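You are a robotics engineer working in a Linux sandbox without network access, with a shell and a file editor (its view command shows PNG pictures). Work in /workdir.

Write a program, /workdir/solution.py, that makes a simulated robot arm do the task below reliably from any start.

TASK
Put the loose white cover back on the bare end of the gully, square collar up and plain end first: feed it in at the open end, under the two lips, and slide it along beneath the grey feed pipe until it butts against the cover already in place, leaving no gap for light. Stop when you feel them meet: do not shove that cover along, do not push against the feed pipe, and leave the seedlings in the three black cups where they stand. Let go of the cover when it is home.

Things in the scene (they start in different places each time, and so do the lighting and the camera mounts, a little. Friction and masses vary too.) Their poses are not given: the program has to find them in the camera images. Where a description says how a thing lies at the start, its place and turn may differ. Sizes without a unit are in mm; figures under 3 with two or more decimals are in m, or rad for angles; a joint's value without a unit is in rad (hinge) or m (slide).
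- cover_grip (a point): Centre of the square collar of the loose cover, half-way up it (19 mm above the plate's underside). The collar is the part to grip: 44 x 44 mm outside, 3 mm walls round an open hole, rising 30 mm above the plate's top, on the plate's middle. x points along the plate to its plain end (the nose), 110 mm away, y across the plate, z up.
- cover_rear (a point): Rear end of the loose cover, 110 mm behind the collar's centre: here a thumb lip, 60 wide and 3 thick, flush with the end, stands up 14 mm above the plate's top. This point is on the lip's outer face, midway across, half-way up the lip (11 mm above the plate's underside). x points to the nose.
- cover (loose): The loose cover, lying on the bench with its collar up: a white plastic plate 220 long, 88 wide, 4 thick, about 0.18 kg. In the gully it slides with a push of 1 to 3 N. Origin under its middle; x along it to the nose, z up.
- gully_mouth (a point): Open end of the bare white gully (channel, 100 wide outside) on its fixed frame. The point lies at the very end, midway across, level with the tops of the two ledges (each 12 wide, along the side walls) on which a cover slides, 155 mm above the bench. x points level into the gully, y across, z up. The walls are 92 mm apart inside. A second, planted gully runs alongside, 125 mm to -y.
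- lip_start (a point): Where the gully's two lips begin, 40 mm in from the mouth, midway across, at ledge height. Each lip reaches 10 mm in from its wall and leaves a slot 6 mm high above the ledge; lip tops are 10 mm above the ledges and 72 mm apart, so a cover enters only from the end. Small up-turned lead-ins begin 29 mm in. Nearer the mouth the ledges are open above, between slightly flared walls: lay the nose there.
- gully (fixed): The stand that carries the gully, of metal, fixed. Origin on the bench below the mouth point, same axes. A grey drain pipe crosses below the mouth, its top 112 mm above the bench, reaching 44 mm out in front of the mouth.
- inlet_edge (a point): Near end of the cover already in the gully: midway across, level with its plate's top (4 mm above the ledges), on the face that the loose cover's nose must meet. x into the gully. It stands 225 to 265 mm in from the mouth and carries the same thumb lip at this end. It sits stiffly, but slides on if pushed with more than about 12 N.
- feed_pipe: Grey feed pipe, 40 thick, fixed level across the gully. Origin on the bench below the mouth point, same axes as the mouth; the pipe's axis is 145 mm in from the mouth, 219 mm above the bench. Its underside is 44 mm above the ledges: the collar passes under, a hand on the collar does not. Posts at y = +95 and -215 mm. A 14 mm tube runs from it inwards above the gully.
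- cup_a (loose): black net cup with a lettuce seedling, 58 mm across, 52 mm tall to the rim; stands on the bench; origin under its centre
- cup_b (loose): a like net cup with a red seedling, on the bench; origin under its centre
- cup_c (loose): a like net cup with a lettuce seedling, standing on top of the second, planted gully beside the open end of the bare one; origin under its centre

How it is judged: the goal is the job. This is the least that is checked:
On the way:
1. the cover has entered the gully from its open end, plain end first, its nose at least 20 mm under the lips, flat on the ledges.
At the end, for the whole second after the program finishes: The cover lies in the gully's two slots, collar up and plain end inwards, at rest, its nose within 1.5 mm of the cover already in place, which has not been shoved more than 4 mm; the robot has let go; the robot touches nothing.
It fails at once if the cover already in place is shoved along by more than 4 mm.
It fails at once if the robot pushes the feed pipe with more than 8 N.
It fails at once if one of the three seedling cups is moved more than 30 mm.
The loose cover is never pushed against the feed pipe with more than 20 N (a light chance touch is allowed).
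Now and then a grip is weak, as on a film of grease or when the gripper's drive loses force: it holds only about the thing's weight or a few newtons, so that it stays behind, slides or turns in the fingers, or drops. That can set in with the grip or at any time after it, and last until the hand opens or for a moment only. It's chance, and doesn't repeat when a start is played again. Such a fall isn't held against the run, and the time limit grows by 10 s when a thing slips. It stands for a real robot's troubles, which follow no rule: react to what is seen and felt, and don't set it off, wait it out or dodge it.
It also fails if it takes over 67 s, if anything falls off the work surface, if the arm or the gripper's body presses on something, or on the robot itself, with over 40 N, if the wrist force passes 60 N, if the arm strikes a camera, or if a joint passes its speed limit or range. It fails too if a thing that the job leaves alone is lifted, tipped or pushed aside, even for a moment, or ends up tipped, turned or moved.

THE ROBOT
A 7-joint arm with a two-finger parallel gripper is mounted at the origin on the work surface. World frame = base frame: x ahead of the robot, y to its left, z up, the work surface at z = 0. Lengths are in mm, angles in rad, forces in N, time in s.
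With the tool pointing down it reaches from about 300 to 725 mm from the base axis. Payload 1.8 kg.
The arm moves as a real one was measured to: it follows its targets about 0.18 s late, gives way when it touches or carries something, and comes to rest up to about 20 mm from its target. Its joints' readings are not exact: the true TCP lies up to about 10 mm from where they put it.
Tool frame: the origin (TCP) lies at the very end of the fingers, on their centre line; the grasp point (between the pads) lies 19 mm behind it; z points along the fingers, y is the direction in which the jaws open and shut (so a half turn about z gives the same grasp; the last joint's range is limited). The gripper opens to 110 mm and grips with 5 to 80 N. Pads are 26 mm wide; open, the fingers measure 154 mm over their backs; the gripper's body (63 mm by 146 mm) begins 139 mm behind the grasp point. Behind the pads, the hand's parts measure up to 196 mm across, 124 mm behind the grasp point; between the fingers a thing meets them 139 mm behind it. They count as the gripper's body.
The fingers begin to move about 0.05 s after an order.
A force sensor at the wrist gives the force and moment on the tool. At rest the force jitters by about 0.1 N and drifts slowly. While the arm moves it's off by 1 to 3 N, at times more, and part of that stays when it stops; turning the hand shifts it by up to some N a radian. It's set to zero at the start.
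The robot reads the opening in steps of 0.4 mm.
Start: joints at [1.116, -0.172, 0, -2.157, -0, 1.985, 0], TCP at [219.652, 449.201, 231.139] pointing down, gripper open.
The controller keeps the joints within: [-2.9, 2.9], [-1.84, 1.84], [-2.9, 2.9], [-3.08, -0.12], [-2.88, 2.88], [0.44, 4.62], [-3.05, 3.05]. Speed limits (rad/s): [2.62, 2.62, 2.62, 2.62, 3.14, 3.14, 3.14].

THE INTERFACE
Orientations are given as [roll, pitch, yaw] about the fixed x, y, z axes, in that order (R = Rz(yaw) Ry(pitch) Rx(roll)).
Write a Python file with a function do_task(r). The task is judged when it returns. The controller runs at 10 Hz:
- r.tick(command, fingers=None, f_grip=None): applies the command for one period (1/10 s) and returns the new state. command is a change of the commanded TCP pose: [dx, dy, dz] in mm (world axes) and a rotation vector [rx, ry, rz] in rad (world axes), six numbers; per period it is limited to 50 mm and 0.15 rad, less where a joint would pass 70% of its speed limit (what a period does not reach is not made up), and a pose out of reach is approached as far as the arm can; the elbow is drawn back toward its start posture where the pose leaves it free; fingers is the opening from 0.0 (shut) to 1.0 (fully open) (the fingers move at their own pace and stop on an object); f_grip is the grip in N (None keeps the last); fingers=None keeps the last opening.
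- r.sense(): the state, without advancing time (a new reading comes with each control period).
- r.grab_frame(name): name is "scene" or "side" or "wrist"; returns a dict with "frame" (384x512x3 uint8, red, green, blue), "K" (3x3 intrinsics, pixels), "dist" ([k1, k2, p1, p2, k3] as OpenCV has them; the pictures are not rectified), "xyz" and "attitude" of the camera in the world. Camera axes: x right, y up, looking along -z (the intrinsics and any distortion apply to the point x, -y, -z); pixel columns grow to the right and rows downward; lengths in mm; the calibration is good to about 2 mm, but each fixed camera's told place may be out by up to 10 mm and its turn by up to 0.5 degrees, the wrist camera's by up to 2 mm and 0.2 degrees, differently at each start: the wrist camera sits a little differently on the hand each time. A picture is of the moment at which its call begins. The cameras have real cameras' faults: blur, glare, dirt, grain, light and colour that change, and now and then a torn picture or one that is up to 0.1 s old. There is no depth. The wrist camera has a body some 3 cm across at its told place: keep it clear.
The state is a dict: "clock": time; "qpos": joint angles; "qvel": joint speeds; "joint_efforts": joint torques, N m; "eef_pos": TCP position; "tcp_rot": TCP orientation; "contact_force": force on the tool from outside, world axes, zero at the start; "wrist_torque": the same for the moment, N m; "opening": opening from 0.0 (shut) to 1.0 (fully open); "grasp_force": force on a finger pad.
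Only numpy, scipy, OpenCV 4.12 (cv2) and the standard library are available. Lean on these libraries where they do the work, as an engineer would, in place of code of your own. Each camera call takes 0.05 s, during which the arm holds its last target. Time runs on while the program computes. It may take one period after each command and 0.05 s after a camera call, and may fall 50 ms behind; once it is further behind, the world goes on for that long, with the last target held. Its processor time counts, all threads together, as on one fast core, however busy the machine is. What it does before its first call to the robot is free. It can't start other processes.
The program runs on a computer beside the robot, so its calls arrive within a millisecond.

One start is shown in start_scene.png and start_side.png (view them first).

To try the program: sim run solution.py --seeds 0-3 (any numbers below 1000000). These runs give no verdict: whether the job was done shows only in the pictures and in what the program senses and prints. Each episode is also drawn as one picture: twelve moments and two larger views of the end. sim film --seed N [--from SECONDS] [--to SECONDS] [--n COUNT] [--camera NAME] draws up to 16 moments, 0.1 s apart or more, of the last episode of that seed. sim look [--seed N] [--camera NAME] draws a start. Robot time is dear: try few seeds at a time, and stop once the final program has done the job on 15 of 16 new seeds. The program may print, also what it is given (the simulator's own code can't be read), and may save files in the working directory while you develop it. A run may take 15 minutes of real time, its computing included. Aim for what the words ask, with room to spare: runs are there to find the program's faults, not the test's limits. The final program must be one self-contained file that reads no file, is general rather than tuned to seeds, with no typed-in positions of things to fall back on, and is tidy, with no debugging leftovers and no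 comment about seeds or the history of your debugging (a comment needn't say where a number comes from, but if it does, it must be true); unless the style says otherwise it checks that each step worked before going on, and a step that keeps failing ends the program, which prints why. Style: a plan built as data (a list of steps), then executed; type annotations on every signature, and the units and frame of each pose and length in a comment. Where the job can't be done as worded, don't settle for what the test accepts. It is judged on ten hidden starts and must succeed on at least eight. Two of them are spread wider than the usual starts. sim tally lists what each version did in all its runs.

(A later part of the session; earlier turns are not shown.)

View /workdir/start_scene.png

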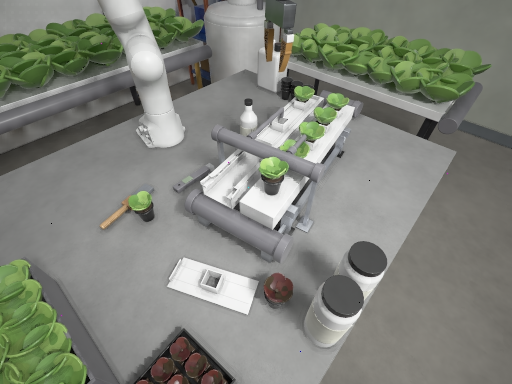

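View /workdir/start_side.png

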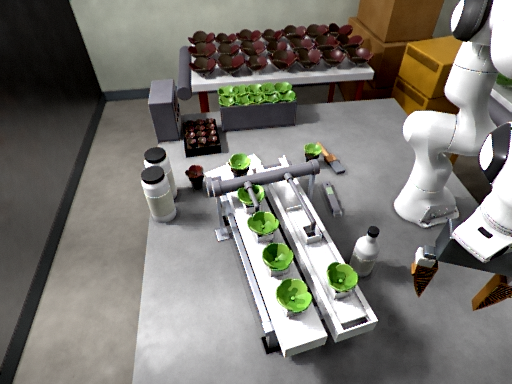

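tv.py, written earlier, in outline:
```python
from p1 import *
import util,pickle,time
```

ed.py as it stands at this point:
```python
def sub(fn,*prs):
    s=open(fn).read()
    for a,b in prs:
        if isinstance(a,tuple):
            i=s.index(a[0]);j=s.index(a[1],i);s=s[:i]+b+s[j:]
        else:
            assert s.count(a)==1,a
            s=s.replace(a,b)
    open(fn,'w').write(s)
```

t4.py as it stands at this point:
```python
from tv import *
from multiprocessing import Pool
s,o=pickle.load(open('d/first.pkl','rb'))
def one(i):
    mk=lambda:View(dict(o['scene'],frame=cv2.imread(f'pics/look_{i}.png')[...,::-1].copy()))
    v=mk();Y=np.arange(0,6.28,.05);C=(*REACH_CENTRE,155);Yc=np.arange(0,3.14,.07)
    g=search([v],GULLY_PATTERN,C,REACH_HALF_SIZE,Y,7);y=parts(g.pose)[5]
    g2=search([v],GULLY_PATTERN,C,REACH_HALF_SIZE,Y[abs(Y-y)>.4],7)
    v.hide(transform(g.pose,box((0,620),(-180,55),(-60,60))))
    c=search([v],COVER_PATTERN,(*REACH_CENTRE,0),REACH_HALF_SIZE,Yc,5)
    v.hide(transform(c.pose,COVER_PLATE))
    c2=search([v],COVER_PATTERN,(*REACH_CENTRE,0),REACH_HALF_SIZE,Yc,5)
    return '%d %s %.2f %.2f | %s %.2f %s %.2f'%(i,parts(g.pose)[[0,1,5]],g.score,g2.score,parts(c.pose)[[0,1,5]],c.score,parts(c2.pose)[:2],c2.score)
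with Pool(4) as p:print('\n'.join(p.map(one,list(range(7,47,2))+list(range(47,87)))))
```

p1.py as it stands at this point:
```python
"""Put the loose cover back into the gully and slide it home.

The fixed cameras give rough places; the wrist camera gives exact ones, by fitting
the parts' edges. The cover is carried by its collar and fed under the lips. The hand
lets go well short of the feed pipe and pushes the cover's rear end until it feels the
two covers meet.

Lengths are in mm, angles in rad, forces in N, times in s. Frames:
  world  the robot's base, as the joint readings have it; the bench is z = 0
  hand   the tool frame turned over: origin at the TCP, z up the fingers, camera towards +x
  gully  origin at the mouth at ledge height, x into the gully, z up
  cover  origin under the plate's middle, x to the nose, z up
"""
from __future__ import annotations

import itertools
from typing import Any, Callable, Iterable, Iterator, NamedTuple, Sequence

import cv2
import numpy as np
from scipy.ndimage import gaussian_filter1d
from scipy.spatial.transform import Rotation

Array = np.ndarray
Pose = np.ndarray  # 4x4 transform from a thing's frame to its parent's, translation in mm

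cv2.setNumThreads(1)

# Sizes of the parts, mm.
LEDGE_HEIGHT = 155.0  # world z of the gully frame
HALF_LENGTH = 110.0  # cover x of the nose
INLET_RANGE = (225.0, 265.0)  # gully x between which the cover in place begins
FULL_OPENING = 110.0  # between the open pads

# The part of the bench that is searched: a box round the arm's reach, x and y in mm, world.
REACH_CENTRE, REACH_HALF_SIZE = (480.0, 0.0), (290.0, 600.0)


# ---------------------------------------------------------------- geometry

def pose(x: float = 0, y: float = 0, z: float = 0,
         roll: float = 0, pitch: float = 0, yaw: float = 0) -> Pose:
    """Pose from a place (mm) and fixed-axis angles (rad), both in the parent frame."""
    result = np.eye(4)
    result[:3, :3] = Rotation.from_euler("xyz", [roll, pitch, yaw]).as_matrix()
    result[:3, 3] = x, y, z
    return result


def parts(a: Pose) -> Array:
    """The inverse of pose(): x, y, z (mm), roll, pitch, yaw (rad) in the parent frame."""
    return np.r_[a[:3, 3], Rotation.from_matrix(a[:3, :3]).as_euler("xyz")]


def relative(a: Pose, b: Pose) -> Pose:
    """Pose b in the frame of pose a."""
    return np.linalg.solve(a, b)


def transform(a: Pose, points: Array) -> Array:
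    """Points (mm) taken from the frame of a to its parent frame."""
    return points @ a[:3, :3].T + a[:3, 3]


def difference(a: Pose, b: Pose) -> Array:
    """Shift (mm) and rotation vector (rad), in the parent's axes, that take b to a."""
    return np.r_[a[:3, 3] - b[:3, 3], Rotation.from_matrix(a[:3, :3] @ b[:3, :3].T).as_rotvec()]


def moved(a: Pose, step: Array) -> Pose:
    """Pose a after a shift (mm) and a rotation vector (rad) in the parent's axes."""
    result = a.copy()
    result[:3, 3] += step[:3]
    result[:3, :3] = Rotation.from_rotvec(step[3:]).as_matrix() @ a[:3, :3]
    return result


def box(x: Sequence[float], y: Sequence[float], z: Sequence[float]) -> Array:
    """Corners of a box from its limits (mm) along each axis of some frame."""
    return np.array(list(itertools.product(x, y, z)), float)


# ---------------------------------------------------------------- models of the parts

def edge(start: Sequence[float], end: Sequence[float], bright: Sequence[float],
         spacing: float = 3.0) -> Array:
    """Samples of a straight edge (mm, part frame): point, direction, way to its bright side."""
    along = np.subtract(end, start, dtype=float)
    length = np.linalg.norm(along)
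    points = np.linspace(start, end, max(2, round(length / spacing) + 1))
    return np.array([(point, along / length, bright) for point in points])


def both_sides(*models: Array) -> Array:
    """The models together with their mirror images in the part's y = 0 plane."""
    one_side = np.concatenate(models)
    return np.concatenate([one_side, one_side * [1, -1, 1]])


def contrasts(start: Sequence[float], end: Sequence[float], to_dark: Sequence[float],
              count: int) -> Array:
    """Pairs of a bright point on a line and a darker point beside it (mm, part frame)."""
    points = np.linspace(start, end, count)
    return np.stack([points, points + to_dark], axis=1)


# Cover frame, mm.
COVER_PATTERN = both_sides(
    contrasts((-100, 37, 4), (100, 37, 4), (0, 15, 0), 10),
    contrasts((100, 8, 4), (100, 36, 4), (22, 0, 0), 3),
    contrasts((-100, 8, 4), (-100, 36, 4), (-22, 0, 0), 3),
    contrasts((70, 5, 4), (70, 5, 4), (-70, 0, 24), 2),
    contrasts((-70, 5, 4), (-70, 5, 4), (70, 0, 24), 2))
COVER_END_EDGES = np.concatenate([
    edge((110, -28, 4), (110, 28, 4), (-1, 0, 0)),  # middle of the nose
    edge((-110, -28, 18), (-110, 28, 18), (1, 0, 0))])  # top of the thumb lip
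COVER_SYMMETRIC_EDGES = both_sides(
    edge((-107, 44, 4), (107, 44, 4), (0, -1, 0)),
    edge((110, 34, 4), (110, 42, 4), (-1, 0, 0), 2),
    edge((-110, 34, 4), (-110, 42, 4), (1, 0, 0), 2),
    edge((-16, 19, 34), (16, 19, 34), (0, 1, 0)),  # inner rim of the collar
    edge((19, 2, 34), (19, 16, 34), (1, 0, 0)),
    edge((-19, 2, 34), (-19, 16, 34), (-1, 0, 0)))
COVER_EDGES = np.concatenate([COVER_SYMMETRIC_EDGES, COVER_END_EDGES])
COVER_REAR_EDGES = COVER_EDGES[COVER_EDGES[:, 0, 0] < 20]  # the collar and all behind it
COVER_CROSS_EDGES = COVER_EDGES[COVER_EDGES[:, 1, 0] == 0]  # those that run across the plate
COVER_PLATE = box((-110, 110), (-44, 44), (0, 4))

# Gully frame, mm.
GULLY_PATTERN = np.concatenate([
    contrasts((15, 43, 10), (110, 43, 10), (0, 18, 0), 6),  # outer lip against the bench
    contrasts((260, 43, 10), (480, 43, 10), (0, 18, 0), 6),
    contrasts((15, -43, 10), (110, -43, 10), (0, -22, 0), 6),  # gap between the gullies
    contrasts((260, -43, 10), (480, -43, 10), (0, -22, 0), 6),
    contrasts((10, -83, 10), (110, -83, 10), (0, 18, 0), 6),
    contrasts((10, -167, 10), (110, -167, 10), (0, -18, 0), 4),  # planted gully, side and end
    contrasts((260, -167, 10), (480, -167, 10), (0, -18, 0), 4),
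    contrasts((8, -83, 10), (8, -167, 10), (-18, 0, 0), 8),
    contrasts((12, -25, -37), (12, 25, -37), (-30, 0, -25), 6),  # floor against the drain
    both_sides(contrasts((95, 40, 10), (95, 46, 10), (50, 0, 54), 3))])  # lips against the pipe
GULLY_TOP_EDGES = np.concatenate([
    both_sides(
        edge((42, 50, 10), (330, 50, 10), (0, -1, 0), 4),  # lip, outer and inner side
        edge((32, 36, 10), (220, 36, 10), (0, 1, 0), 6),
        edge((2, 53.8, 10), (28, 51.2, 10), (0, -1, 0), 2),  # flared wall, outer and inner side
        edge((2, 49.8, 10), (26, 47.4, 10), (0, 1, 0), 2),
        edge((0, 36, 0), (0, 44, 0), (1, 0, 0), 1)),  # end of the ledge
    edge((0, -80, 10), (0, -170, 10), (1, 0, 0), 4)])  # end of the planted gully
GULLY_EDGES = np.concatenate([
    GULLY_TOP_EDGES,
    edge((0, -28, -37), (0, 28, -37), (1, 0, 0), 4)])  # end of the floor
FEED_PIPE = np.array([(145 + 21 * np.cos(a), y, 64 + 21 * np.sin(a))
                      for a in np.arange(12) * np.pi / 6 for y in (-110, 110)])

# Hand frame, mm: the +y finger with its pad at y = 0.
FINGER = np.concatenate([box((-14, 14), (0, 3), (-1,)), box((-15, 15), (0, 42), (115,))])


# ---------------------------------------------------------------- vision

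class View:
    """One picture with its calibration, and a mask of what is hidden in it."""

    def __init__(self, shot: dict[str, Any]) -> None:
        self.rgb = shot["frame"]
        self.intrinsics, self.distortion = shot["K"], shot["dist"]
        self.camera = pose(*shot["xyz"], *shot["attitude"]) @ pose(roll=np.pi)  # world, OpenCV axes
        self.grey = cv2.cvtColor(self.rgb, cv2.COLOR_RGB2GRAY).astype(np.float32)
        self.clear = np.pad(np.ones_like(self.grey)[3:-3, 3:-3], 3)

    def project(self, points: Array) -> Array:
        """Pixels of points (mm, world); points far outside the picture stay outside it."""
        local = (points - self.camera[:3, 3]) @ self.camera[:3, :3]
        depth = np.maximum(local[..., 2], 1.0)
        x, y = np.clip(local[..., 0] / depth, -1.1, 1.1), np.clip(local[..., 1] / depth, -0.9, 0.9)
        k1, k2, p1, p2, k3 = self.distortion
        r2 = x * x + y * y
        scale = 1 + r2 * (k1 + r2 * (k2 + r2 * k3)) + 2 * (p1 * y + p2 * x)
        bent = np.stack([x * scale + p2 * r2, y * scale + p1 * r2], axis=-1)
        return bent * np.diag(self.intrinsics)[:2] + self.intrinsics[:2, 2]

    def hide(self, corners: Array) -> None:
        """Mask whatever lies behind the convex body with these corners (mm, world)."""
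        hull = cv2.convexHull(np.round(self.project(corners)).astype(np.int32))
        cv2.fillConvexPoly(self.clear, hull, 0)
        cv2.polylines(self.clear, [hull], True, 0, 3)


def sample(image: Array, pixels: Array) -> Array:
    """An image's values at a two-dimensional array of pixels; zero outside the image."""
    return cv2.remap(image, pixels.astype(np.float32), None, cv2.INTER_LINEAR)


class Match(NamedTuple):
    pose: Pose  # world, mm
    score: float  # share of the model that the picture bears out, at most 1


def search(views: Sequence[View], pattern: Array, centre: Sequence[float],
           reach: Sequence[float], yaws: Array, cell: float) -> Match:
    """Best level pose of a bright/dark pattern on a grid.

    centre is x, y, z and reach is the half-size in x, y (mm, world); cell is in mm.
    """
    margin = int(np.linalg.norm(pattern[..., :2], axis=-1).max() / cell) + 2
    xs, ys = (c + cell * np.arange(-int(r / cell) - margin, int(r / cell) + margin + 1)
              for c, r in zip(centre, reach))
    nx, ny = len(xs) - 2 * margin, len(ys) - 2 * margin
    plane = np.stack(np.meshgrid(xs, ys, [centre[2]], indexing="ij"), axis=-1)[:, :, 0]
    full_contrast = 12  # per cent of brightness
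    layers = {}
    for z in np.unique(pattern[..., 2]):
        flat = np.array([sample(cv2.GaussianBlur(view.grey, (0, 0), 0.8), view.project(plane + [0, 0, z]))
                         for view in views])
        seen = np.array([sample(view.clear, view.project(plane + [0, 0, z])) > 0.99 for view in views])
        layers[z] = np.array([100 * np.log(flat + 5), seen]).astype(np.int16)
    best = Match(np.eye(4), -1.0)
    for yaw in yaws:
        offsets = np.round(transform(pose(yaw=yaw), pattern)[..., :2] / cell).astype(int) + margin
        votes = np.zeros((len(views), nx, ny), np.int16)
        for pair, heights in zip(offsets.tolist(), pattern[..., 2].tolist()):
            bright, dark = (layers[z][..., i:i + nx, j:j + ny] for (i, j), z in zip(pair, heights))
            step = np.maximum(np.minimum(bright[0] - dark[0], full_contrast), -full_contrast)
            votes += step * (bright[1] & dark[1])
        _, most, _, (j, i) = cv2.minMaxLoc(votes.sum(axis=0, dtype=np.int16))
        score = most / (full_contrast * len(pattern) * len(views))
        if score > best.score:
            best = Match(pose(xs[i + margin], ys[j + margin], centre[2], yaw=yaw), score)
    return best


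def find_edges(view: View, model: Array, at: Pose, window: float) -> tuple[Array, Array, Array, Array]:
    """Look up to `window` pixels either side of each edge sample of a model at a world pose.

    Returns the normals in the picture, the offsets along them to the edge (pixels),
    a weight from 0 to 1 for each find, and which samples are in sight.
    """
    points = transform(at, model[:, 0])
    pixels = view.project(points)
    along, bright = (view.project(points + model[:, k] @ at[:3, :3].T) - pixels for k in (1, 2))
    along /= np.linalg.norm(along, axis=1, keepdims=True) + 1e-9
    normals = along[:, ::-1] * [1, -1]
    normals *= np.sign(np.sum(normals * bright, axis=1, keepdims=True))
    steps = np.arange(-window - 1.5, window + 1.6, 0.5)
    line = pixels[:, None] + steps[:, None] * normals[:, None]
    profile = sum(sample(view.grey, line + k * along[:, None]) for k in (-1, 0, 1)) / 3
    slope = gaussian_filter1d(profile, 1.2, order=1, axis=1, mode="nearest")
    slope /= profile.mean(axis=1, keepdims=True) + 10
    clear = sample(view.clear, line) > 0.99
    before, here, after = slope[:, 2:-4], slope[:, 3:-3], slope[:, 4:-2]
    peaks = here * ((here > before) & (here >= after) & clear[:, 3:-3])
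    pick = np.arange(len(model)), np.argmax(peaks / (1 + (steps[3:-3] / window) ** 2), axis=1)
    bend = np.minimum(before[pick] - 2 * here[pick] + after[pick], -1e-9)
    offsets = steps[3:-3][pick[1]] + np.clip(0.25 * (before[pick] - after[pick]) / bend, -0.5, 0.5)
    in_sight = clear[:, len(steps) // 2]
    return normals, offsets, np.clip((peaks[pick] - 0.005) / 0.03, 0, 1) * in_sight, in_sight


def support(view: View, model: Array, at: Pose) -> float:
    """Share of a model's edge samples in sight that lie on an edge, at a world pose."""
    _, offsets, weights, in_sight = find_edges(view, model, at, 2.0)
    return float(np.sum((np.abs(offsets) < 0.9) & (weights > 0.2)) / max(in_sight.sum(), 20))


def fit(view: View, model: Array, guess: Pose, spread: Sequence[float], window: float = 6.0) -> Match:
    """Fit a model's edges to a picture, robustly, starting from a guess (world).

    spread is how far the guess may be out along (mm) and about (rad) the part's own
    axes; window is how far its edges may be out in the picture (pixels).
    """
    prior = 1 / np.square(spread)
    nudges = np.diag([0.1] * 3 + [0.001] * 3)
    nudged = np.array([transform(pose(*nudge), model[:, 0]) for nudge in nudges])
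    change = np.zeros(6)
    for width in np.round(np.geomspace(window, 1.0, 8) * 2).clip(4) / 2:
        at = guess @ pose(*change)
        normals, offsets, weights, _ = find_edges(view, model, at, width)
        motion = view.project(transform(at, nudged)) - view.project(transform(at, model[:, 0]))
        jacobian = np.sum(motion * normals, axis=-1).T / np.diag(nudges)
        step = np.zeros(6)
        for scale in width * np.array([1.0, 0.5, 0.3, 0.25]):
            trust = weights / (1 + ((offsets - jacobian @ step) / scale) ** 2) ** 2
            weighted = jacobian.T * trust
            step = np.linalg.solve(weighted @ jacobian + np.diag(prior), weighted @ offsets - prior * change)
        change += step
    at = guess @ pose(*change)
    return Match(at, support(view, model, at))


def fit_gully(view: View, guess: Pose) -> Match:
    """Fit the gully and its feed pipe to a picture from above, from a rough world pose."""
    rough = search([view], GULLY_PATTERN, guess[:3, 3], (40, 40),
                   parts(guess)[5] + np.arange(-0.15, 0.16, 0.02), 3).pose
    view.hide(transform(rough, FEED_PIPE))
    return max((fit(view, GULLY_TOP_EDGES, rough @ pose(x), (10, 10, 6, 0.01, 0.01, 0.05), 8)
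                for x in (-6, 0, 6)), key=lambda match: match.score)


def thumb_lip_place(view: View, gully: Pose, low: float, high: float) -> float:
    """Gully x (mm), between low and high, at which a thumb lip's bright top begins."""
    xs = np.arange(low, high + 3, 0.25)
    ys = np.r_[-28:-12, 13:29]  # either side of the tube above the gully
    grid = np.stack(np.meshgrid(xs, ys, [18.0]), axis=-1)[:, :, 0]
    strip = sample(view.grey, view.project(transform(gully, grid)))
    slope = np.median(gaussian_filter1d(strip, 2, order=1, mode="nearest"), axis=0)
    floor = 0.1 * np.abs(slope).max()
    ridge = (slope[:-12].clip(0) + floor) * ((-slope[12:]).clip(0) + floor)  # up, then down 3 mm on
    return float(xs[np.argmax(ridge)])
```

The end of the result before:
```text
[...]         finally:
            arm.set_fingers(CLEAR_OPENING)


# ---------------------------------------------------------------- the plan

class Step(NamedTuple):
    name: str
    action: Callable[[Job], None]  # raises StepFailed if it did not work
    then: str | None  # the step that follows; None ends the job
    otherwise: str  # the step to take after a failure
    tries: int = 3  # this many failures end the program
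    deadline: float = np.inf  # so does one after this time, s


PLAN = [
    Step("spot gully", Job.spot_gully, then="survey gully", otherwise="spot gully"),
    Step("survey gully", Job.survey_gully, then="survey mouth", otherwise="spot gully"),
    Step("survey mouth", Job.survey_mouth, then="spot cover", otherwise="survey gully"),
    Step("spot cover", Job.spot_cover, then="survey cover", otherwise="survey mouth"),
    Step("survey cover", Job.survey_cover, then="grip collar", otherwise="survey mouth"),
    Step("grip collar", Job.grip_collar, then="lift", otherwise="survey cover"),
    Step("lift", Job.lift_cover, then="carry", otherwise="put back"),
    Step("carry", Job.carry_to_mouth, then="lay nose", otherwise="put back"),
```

```bash
cd /workdir; cat > t5.py <<'E'
from tv import *
import sys
s,o=pickle.load(open('d/first.pkl','rb'));ims=[]
for i in sys.argv[1:]:
    v=View(dict(o['scene'],frame=cv2.imread(f'pics/look_{i}.png')[...,::-1].copy()))
    g=search([v],GULLY_PATTERN,(*REACH_CENTRE,155),REACH_HALF_SIZE,np.arange(0,6.28,.05),7)
    ims.append(draw(v,[(GULLY_PATTERN,g.pose)],2)[100:700,240:900])
cv2.imwrite('m.png',util.grid(ims,3))
E
python3 t5.py 78 83 86 80 75 50
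python3 - <<'E'
from tv import *
ims=[]
for n in '107 343 7206 9967 5061 272 6380 9182'.split():
    R=pickle.load(open(f'd/r{n}.pkl','rb'));g=R['keep'][0][2]@pose(z=-5)
    v=View([f for m,t,f in R['frames'] if m=='scene'][0])
    G=np.stack(np.meshgrid(np.arange(700,-100,-1.),np.arange(80,-220,-1.),[65.],indexing='ij'),-1)[:,:,0]
    ims.append(cv2.normalize(sample(v.rgb[...,::-1].copy(),v.project(transform(g,G))),None,0,255,cv2.NORM_MINMAX))
cv2.imwrite('m2.png',np.hstack(ims[:6]))
E
```

View /workdir/m.png

View /workdir/m2.png

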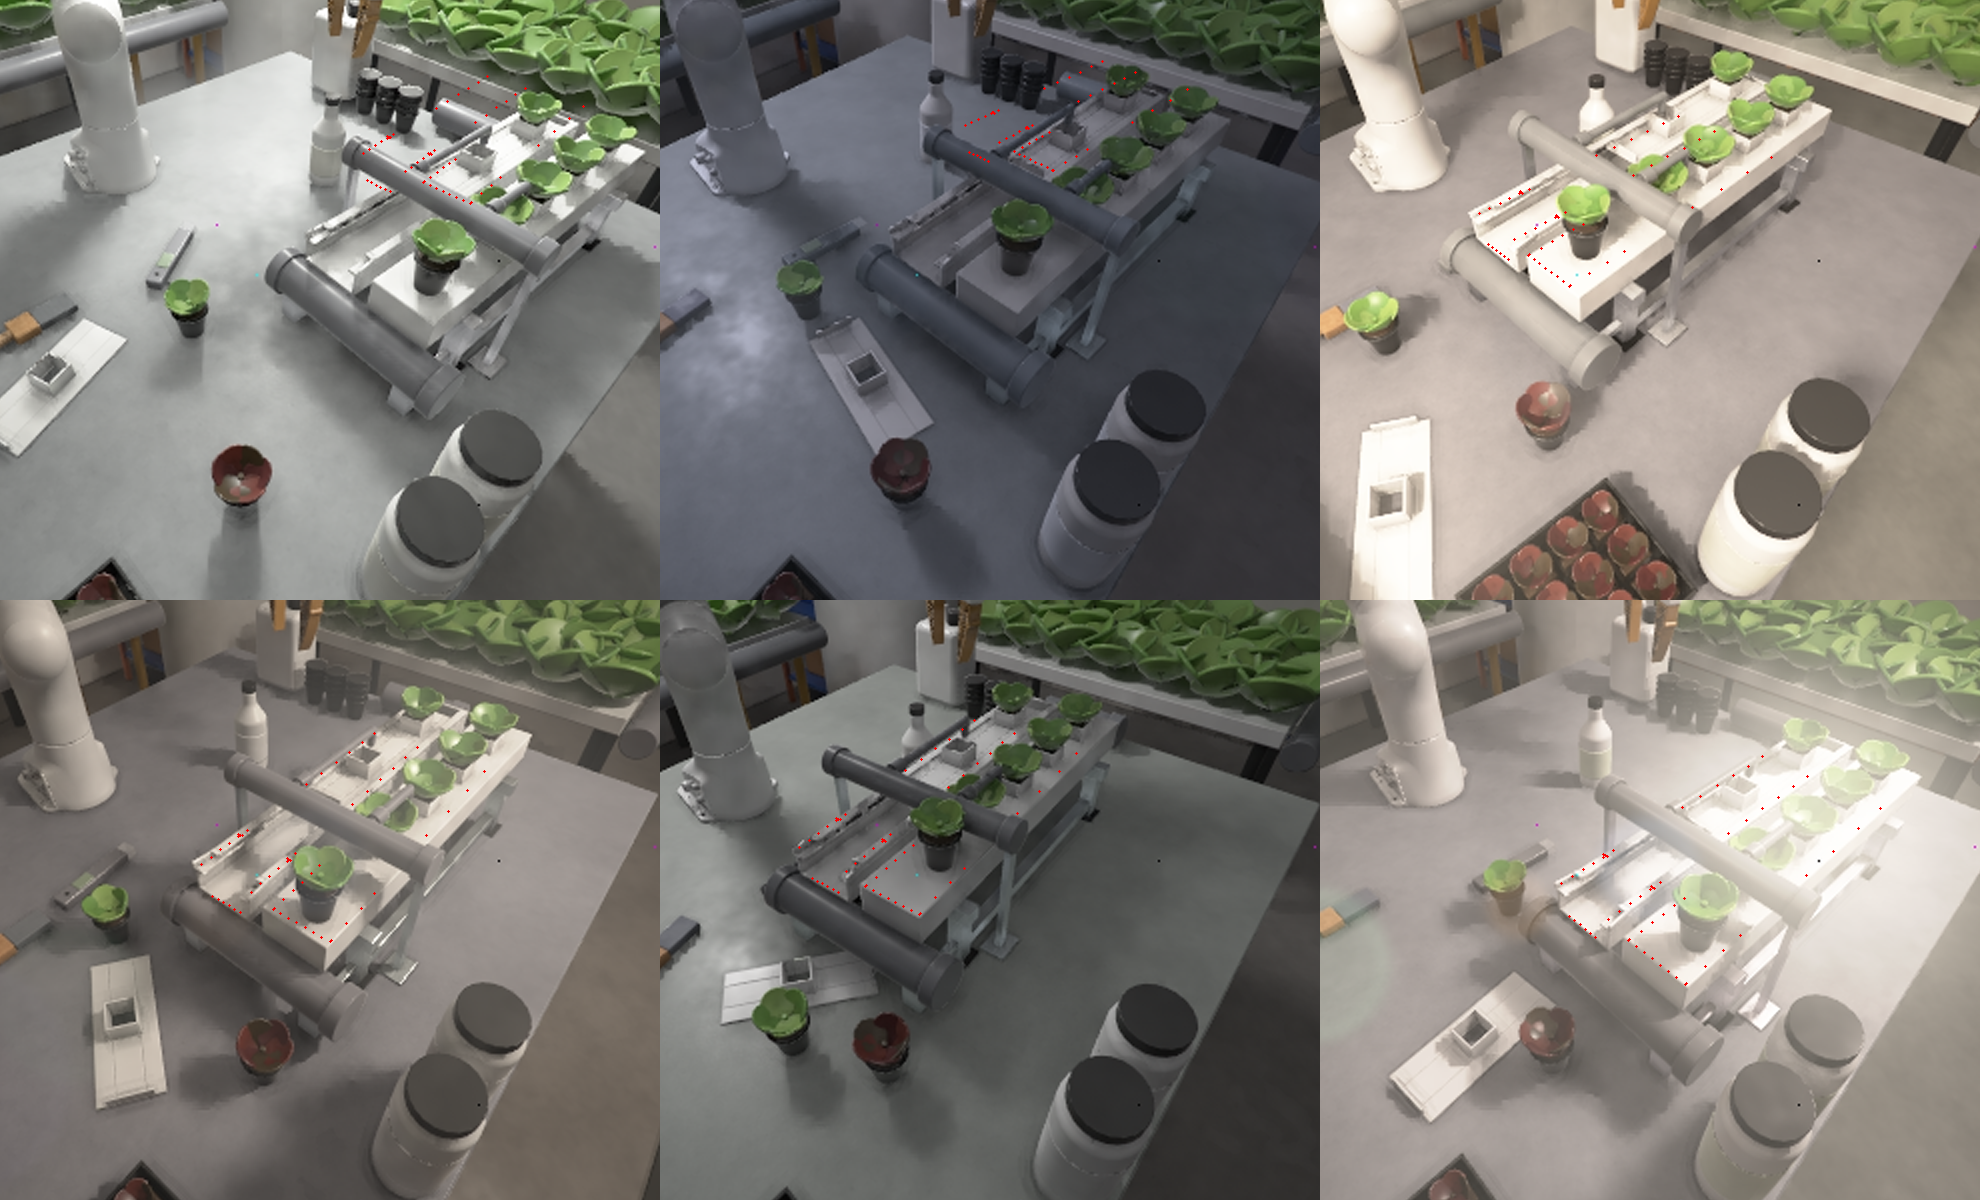

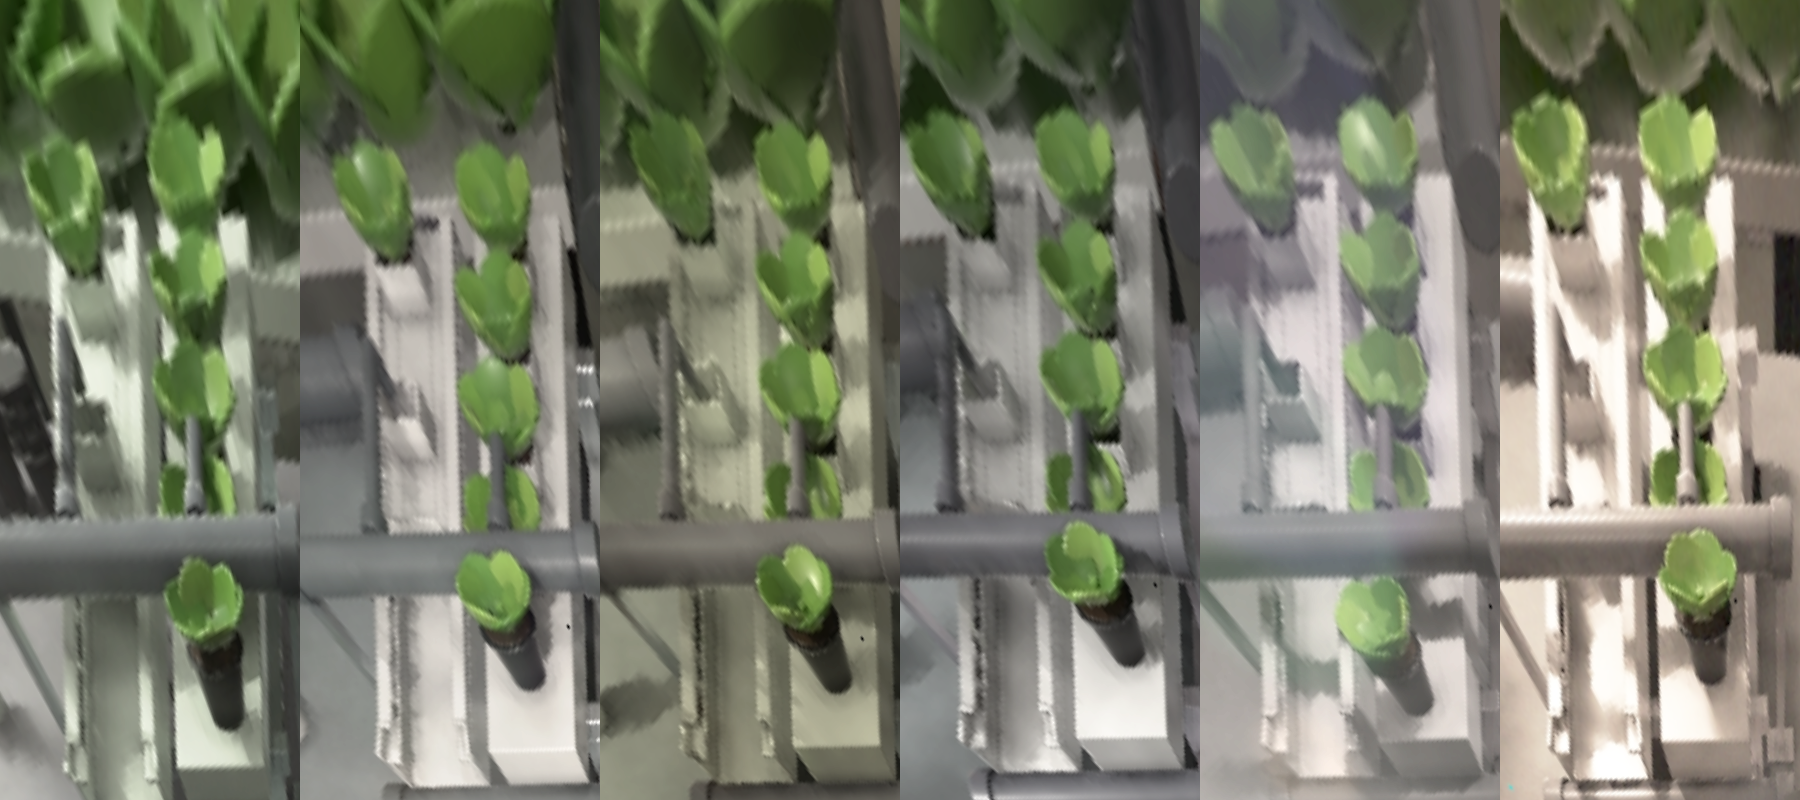

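```bash
cd /workdir; python3 - <<'E'
from ed import sub
sub('p1.py',
("GULLY_TOP_EDGES = np.concatenate([","""PLANT_PATTERN = np.concatenate([  # green against not green
    contrasts((290, -120, 70), (540, -120, 70), (0, 60, 0), 8),  # the planted gully's row
    contrasts((290, -120, 70), (540, -120, 70), (0, -60, 0), 8),
    contrasts((50, -125, 85), (80, -125, 85), (0, 70, 0), 4),  # the seedling by the mouth
    contrasts((50, -125, 85), (80, -125, 85), (-90, 0, 0), 4)])
GULLY_TOP_EDGES = np.concatenate(["""),
("    def hide(",'''    def brightness(self) -> Array:
        """Smoothed brightness on a log scale, so that differences are in per cent."""
        return 100 * np.log(cv2.GaussianBlur(self.grey, (0, 0), 0.8) + 5)

    def greenness(self) -> Array:
        """How much greener than the picture's usual colour each pixel is, in per cent."""
        red, green, blue = cv2.split(cv2.GaussianBlur(self.rgb.astype(np.float32), (0, 0), 1.2) + 5)
        excess = 100 * np.log(2 * green / (red + blue))
        return np.clip(excess - np.median(excess), 4, 20)

    def hide('''),
(("def search(","def find_edges("),'''def search(view: View, cues: Sequence[tuple[Array, Array]], centre: Sequence[float],
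           reach: Sequence[float], yaws: Array, cell: float) -> Match:
    """Best level pose of a part on a grid; each cue is an image and a pattern of contrasts in it.

    centre is x, y, z and reach is the half-size in x, y (mm, world); cell is in mm.
    """
    margin = int(max(np.linalg.norm(pattern[..., :2], axis=-1).max() for _, pattern in cues) / cell) + 2
    xs, ys = (c + cell * np.arange(-int(r / cell) - margin, int(r / cell) + margin + 1)
              for c, r in zip(centre, reach))
    nx, ny = len(xs) - 2 * margin, len(ys) - 2 * margin
    plane = np.stack(np.meshgrid(xs, ys, [centre[2]], indexing="ij"), axis=-1)[:, :, 0]
    full_contrast = 12  # per cent
    layers = []  # for each pair of points: the image, and where it is seen, at their two heights
    for image, pattern in cues:
        levels = {}
        for z in np.unique(pattern[..., 2]):
            pixels = view.project(plane + [0, 0, z])
            levels[z] = np.array([sample(image, pixels), sample(view.clear, pixels) > 0.99]).astype(np.int16)
        layers += [(levels[high], levels[low]) for high, low in pattern[..., 2]]
    pairs = np.concatenate([pattern for _, pattern in cues])
    best = Match(np.eye(4), -1.0)
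    for yaw in yaws:
        offsets = np.round(transform(pose(yaw=yaw), pairs)[..., :2] / cell).astype(int) + margin
        votes = np.zeros((nx, ny), np.int16)
        for pair, pair_layers in zip(offsets.tolist(), layers):
            bright, dark = (layer[:, i:i + nx, j:j + ny] for (i, j), layer in zip(pair, pair_layers))
            step = np.maximum(np.minimum(bright[0] - dark[0], full_contrast), -full_contrast)
            votes += step * (bright[1] & dark[1])
        _, most, _, (j, i) = cv2.minMaxLoc(votes)
        score = most / (full_contrast * len(pairs))
        if score > best.score:
            best = Match(pose(xs[i + margin], ys[j + margin], centre[2], yaw=yaw), score)
    return best


'''),
("search([view], GULLY_PATTERN, guess[:3, 3], (40, 40),","search(view, [(view.brightness(), GULLY_PATTERN)], guess[:3, 3], (55, 55),"),
)
E
cat > t4.py <<'E'
from tv import *
from multiprocessing import Pool
import sys
s,o=pickle.load(open('d/first.pkl','rb'))
def one(a):
    seed,i=a
    v=View(dict(o['scene'],frame=cv2.imread(f'pics/look_{i}.png')[...,::-1].copy()))
    Y=np.arange(0,6.28,.05);C=(*REACH_CENTRE,155);Yc=np.arange(0,3.14,.07)
    cu=[(v.brightness(),GULLY_PATTERN),(v.greenness(),PLANT_PATTERN)]
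    g=search(v,cu,C,REACH_HALF_SIZE,Y,7);y=parts(g.pose)[5]
    g2=max(search(v,cu,C,REACH_HALF_SIZE,Y[abs(Y-y)>.4],7).score,*[search(v,cu,(480,g.pose[1,3]+k*380,155),(290,300),Y[abs(Y-y)<=.4],7).score for k in(1,-1)])
    v.hide(transform(g.pose,box((0,620),(-180,55),(-60,60))))
    c=search(v,[(v.brightness(),COVER_PATTERN)],(*REACH_CENTRE,0),REACH_HALF_SIZE,Yc,5)
    r=relative(g.pose,c.pose);P=transform(r,COVER_PLATE);k=P[:,0].argmax()
    return P[k,0],'%d %s %.2f %.2f | %.2f centre %s corner %s'%(seed,parts(g.pose)[[0,1,5]],g.score,g2,c.score,parts(r)[:2].round(),P[k,:2].round())
with Pool(4) as p:print('\n'.join(x[1] for x in sorted(p.map(one,list(zip(range(6,26),range(7,47,2)))+list(zip(range(26,66),range(47,87)))))))
E
python3 t4.py
```

```text
30 [487.   35.    1.6] 0.84 0.50 | 1.00 centre [-445.   -0.] corner [-332.  -36.]
37 [655.   49.    1.6] 0.86 0.55 | 1.00 centre [-403.  222.] corner [-328.  314.]
11 [508.   -7.    1.4] 0.88 0.56 | 0.90 centre [-421.   12.] corner [-315.   64.]
58 [592.   84.    1.5] 0.89 0.51 | 1.00 centre [-405.   -7.] corner [-304.  -70.]
38 [480.   28.    1.6] 0.84 0.58 | 1.00 centre [-415.  117.] corner [-302.   81.]
57 [606.   21.    1.4] 0.81 0.59 | 0.95 centre [-372.  180.] corner [-254.  185.]
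40 [571.    0.    1.4] 0.85 0.61 | 1.00 centre [-355.   26.] corner [-252.   86.]
8 [494.  -21.    1.6] 0.85 0.58 | 0.96 centre [-326.  -57.] corner [-249. -147.]
52 [592.    98.     1.25] 0.83 0.60 | 0.89 centre [-347.  -29.] corner [-248.  -95.]
26 [606.   -14.     1.65] 0.95 0.54 | 0.99 centre [-298.   45.] corner [-240.  -59.]
63 [536.  -91.    1.6] 0.85 0.55 | 0.84 centre [-350.  -29.] corner [-233.  -48.]
18 [606.   56.    1.4] 0.92 0.56 | 1.00 centre [-345.   23.] corner [-232.  -13.]
7 [550.    21.     1.55] 0.86 0.58 | 1.00 centre [-301.  -26.] corner [-231.   69.]
25 [543.  -28.    1.6] 0.86 0.59 | 1.00 centre [-335.   88.] corner [-228.   36.]
27 [459.   56.    1.4] 0.78 0.59 | 1.00 centre [-285. -116.] corner [-223.  -15.]
55 [515.   35.    1.4] 0.89 0.50 | 1.00 centre [-310.  -54.] corner [-213. -120.]
24 [613.     7.     1.55] 0.91 0.61 | 1.00 centre [-278.   47.] corner [-210.  -50.]
48 [459.   -49.     1.55] 0.82 0.60 | 1.00 centre [-325.  -28.] corner [-209.  -49.]
45 [669.   -7.    1.7] 0.83 0.50 | 1.00 centre [-327.  142.] corner [-209.  144.]
44 [522.     0.     1.35] 0.76 0.52 | 0.94 centre [-321.   38.] corner [-203.   31.]
17 [550.   -70.     1.55] 0.88 0.55 | 0.98 centre [-268.  154.] corner [-198.  250.]
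64 [508.   -21.     1.55] 0.91 0.57 | 1.00 centre [-308.  -28.] corner [-192.  -51.]
65 [396.   -98.     1.45] 0.73 0.64 | 1.00 centre [-288. -175.] corner [-192. -106.]
47 [ 585.   -112.      1.45] 0.88 0.60 | 1.00 centre [-297.   14.] corner [-180.   -3.]
21 [571.    14.     1.45] 0.78 0.56 | 0.92 centre [-230.   34.] corner [-163.  131.]
12 [599.   28.    1.4] 0.82 0.53 | 1.00 centre [-230.  137.] corner [-161.   41.]
36 [529.  -28.    1.5] 0.90 0.60 | 1.00 centre [-270. -110.] corner [-159.  -69.]
61 [634.    7.    1.7] 0.98 0.61 | 0.99 centre [-209.  117.] corner [-158.  224.]
14 [585.  -21.    1.7] 0.94 0.52 | 1.00 centre [-208.   57.] corner [-156.  -49.]
10 [522.  -42.    1.5] 0.86 0.51 | 1.00 centre [-258.   64.] corner [-140.   57.]
9 [648.  -35.    1.7] 0.88 0.56 | 0.94 centre [-194.  139.] corner [-127.   41.]
39 [473.    21.     1.55] 0.93 0.57 | 1.00 centre [-209. -106.] corner [-121.  -27.]
19 [ 445.  -126.     1.4] 0.84 0.56 | 1.00 centre [-238. -112.] corner [-120. -109.]
35 [445.   -42.     1.75] 0.90 0.60 | 1.00 centre [-228.  102.] corner [-119.  147.]
13 [522.   -42.     1.45] 0.87 0.59 | 0.96 centre [-214.   36.] corner [-103.   -6.]
28 [641.   -42.     1.75] 0.90 0.69 | 1.00 centre [-153.  293.] corner [-90. 393.]
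23 [571.   -70.     1.35] 0.96 0.55 | 1.00 centre [-180.    2.] corner [-88. -74.]
50 [571.   -63.     1.75] 0.81 0.52 | 1.00 centre [-169.   88.] corner [-87.   2.]
51 [571.    42.     1.55] 0.82 0.56 | 1.00 centre [-200.  142.] corner [-82. 129.]
6 [480.   -14.     1.55] 0.87 0.58 | 1.00 centre [-174. -119.] corner [-75. -53.]
43 [641.  -49.    1.7] 0.95 0.54 | 0.99 centre [-127.  159.] corner [-74.  53.]
62 [508.   -35.     1.45] 0.76 0.59 | 0.99 centre [-136.  -44.] corner [-69.  54.]
34 [445.  -91.    1.7] 0.84 0.61 | 1.00 centre [-166.   -9.] corner [-67.  56.]
53 [578.    14.     1.75] 0.93 0.58 | 1.00 centre [-158.  189.] corner [-65. 263.]
20 [ 564.   -189.      1.65] 0.80 0.55 | 1.00 centre [-156.  202.] corner [-65. 278.]
22 [543.   70.    1.7] 0.90 0.56 | 1.00 centre [-174.  137.] corner [-61. 171.]
46 [550.   14.    1.6] 0.77 0.59 | 1.00 centre [-176.  120.] corner [-59. 101.]
42 [627.  -42.    1.7] 0.90 0.63 | 1.00 centre [-147.  132.] corner [-58. 210.]
59 [ 536.  -140.     1.6] 0.77 0.51 | 1.00 centre [-154.   46.] corner [-52. 106.]
33 [585.   -70.     1.45] 0.83 0.63 | 0.99 centre [-165.   35.] corner [-50.   9.]
31 [ 515.   -112.      1.55] 0.93 0.61 | 0.97 centre [-154.   57.] corner [-44. 101.]
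32 [466.    35.     1.55] 0.85 0.58 | 0.90 centre [-161.   23.] corner [-44.   0.]
41 [564.  -49.    1.7] 0.91 0.54 | 1.00 centre [-154.   24.] corner [-42. -14.]
29 [ 592.   -133.      1.45] 0.59 0.46 | 0.93 centre [-152.   29.] corner [-38.  -5.]
15 [571.   -70.     1.45] 0.92 0.56 | 1.00 centre [-148.  -22.] corner [-33. -49.]
16 [571.  -98.    1.5] 0.81 0.53 | 0.94 centre [-105.  104.] corner [-20. 187.]
56 [550.   -84.     1.75] 0.80 0.52 | 0.95 centre [-114.  163.] corner [ -1. 127.]
60 [529.   -84.     1.75] 0.88 0.58 | 0.98 centre [-103.   53.] corner [15. 49.]
54 [ 431.  -147.     1.6] 0.87 0.63 | 0.73 centre [-94. -26.] corner [ 19. -62.]
49 [ 606.  -147.     1.6] 0.80 0.54 | 1.00 centre [-71. 238.] corner [ 42. 203.]
```

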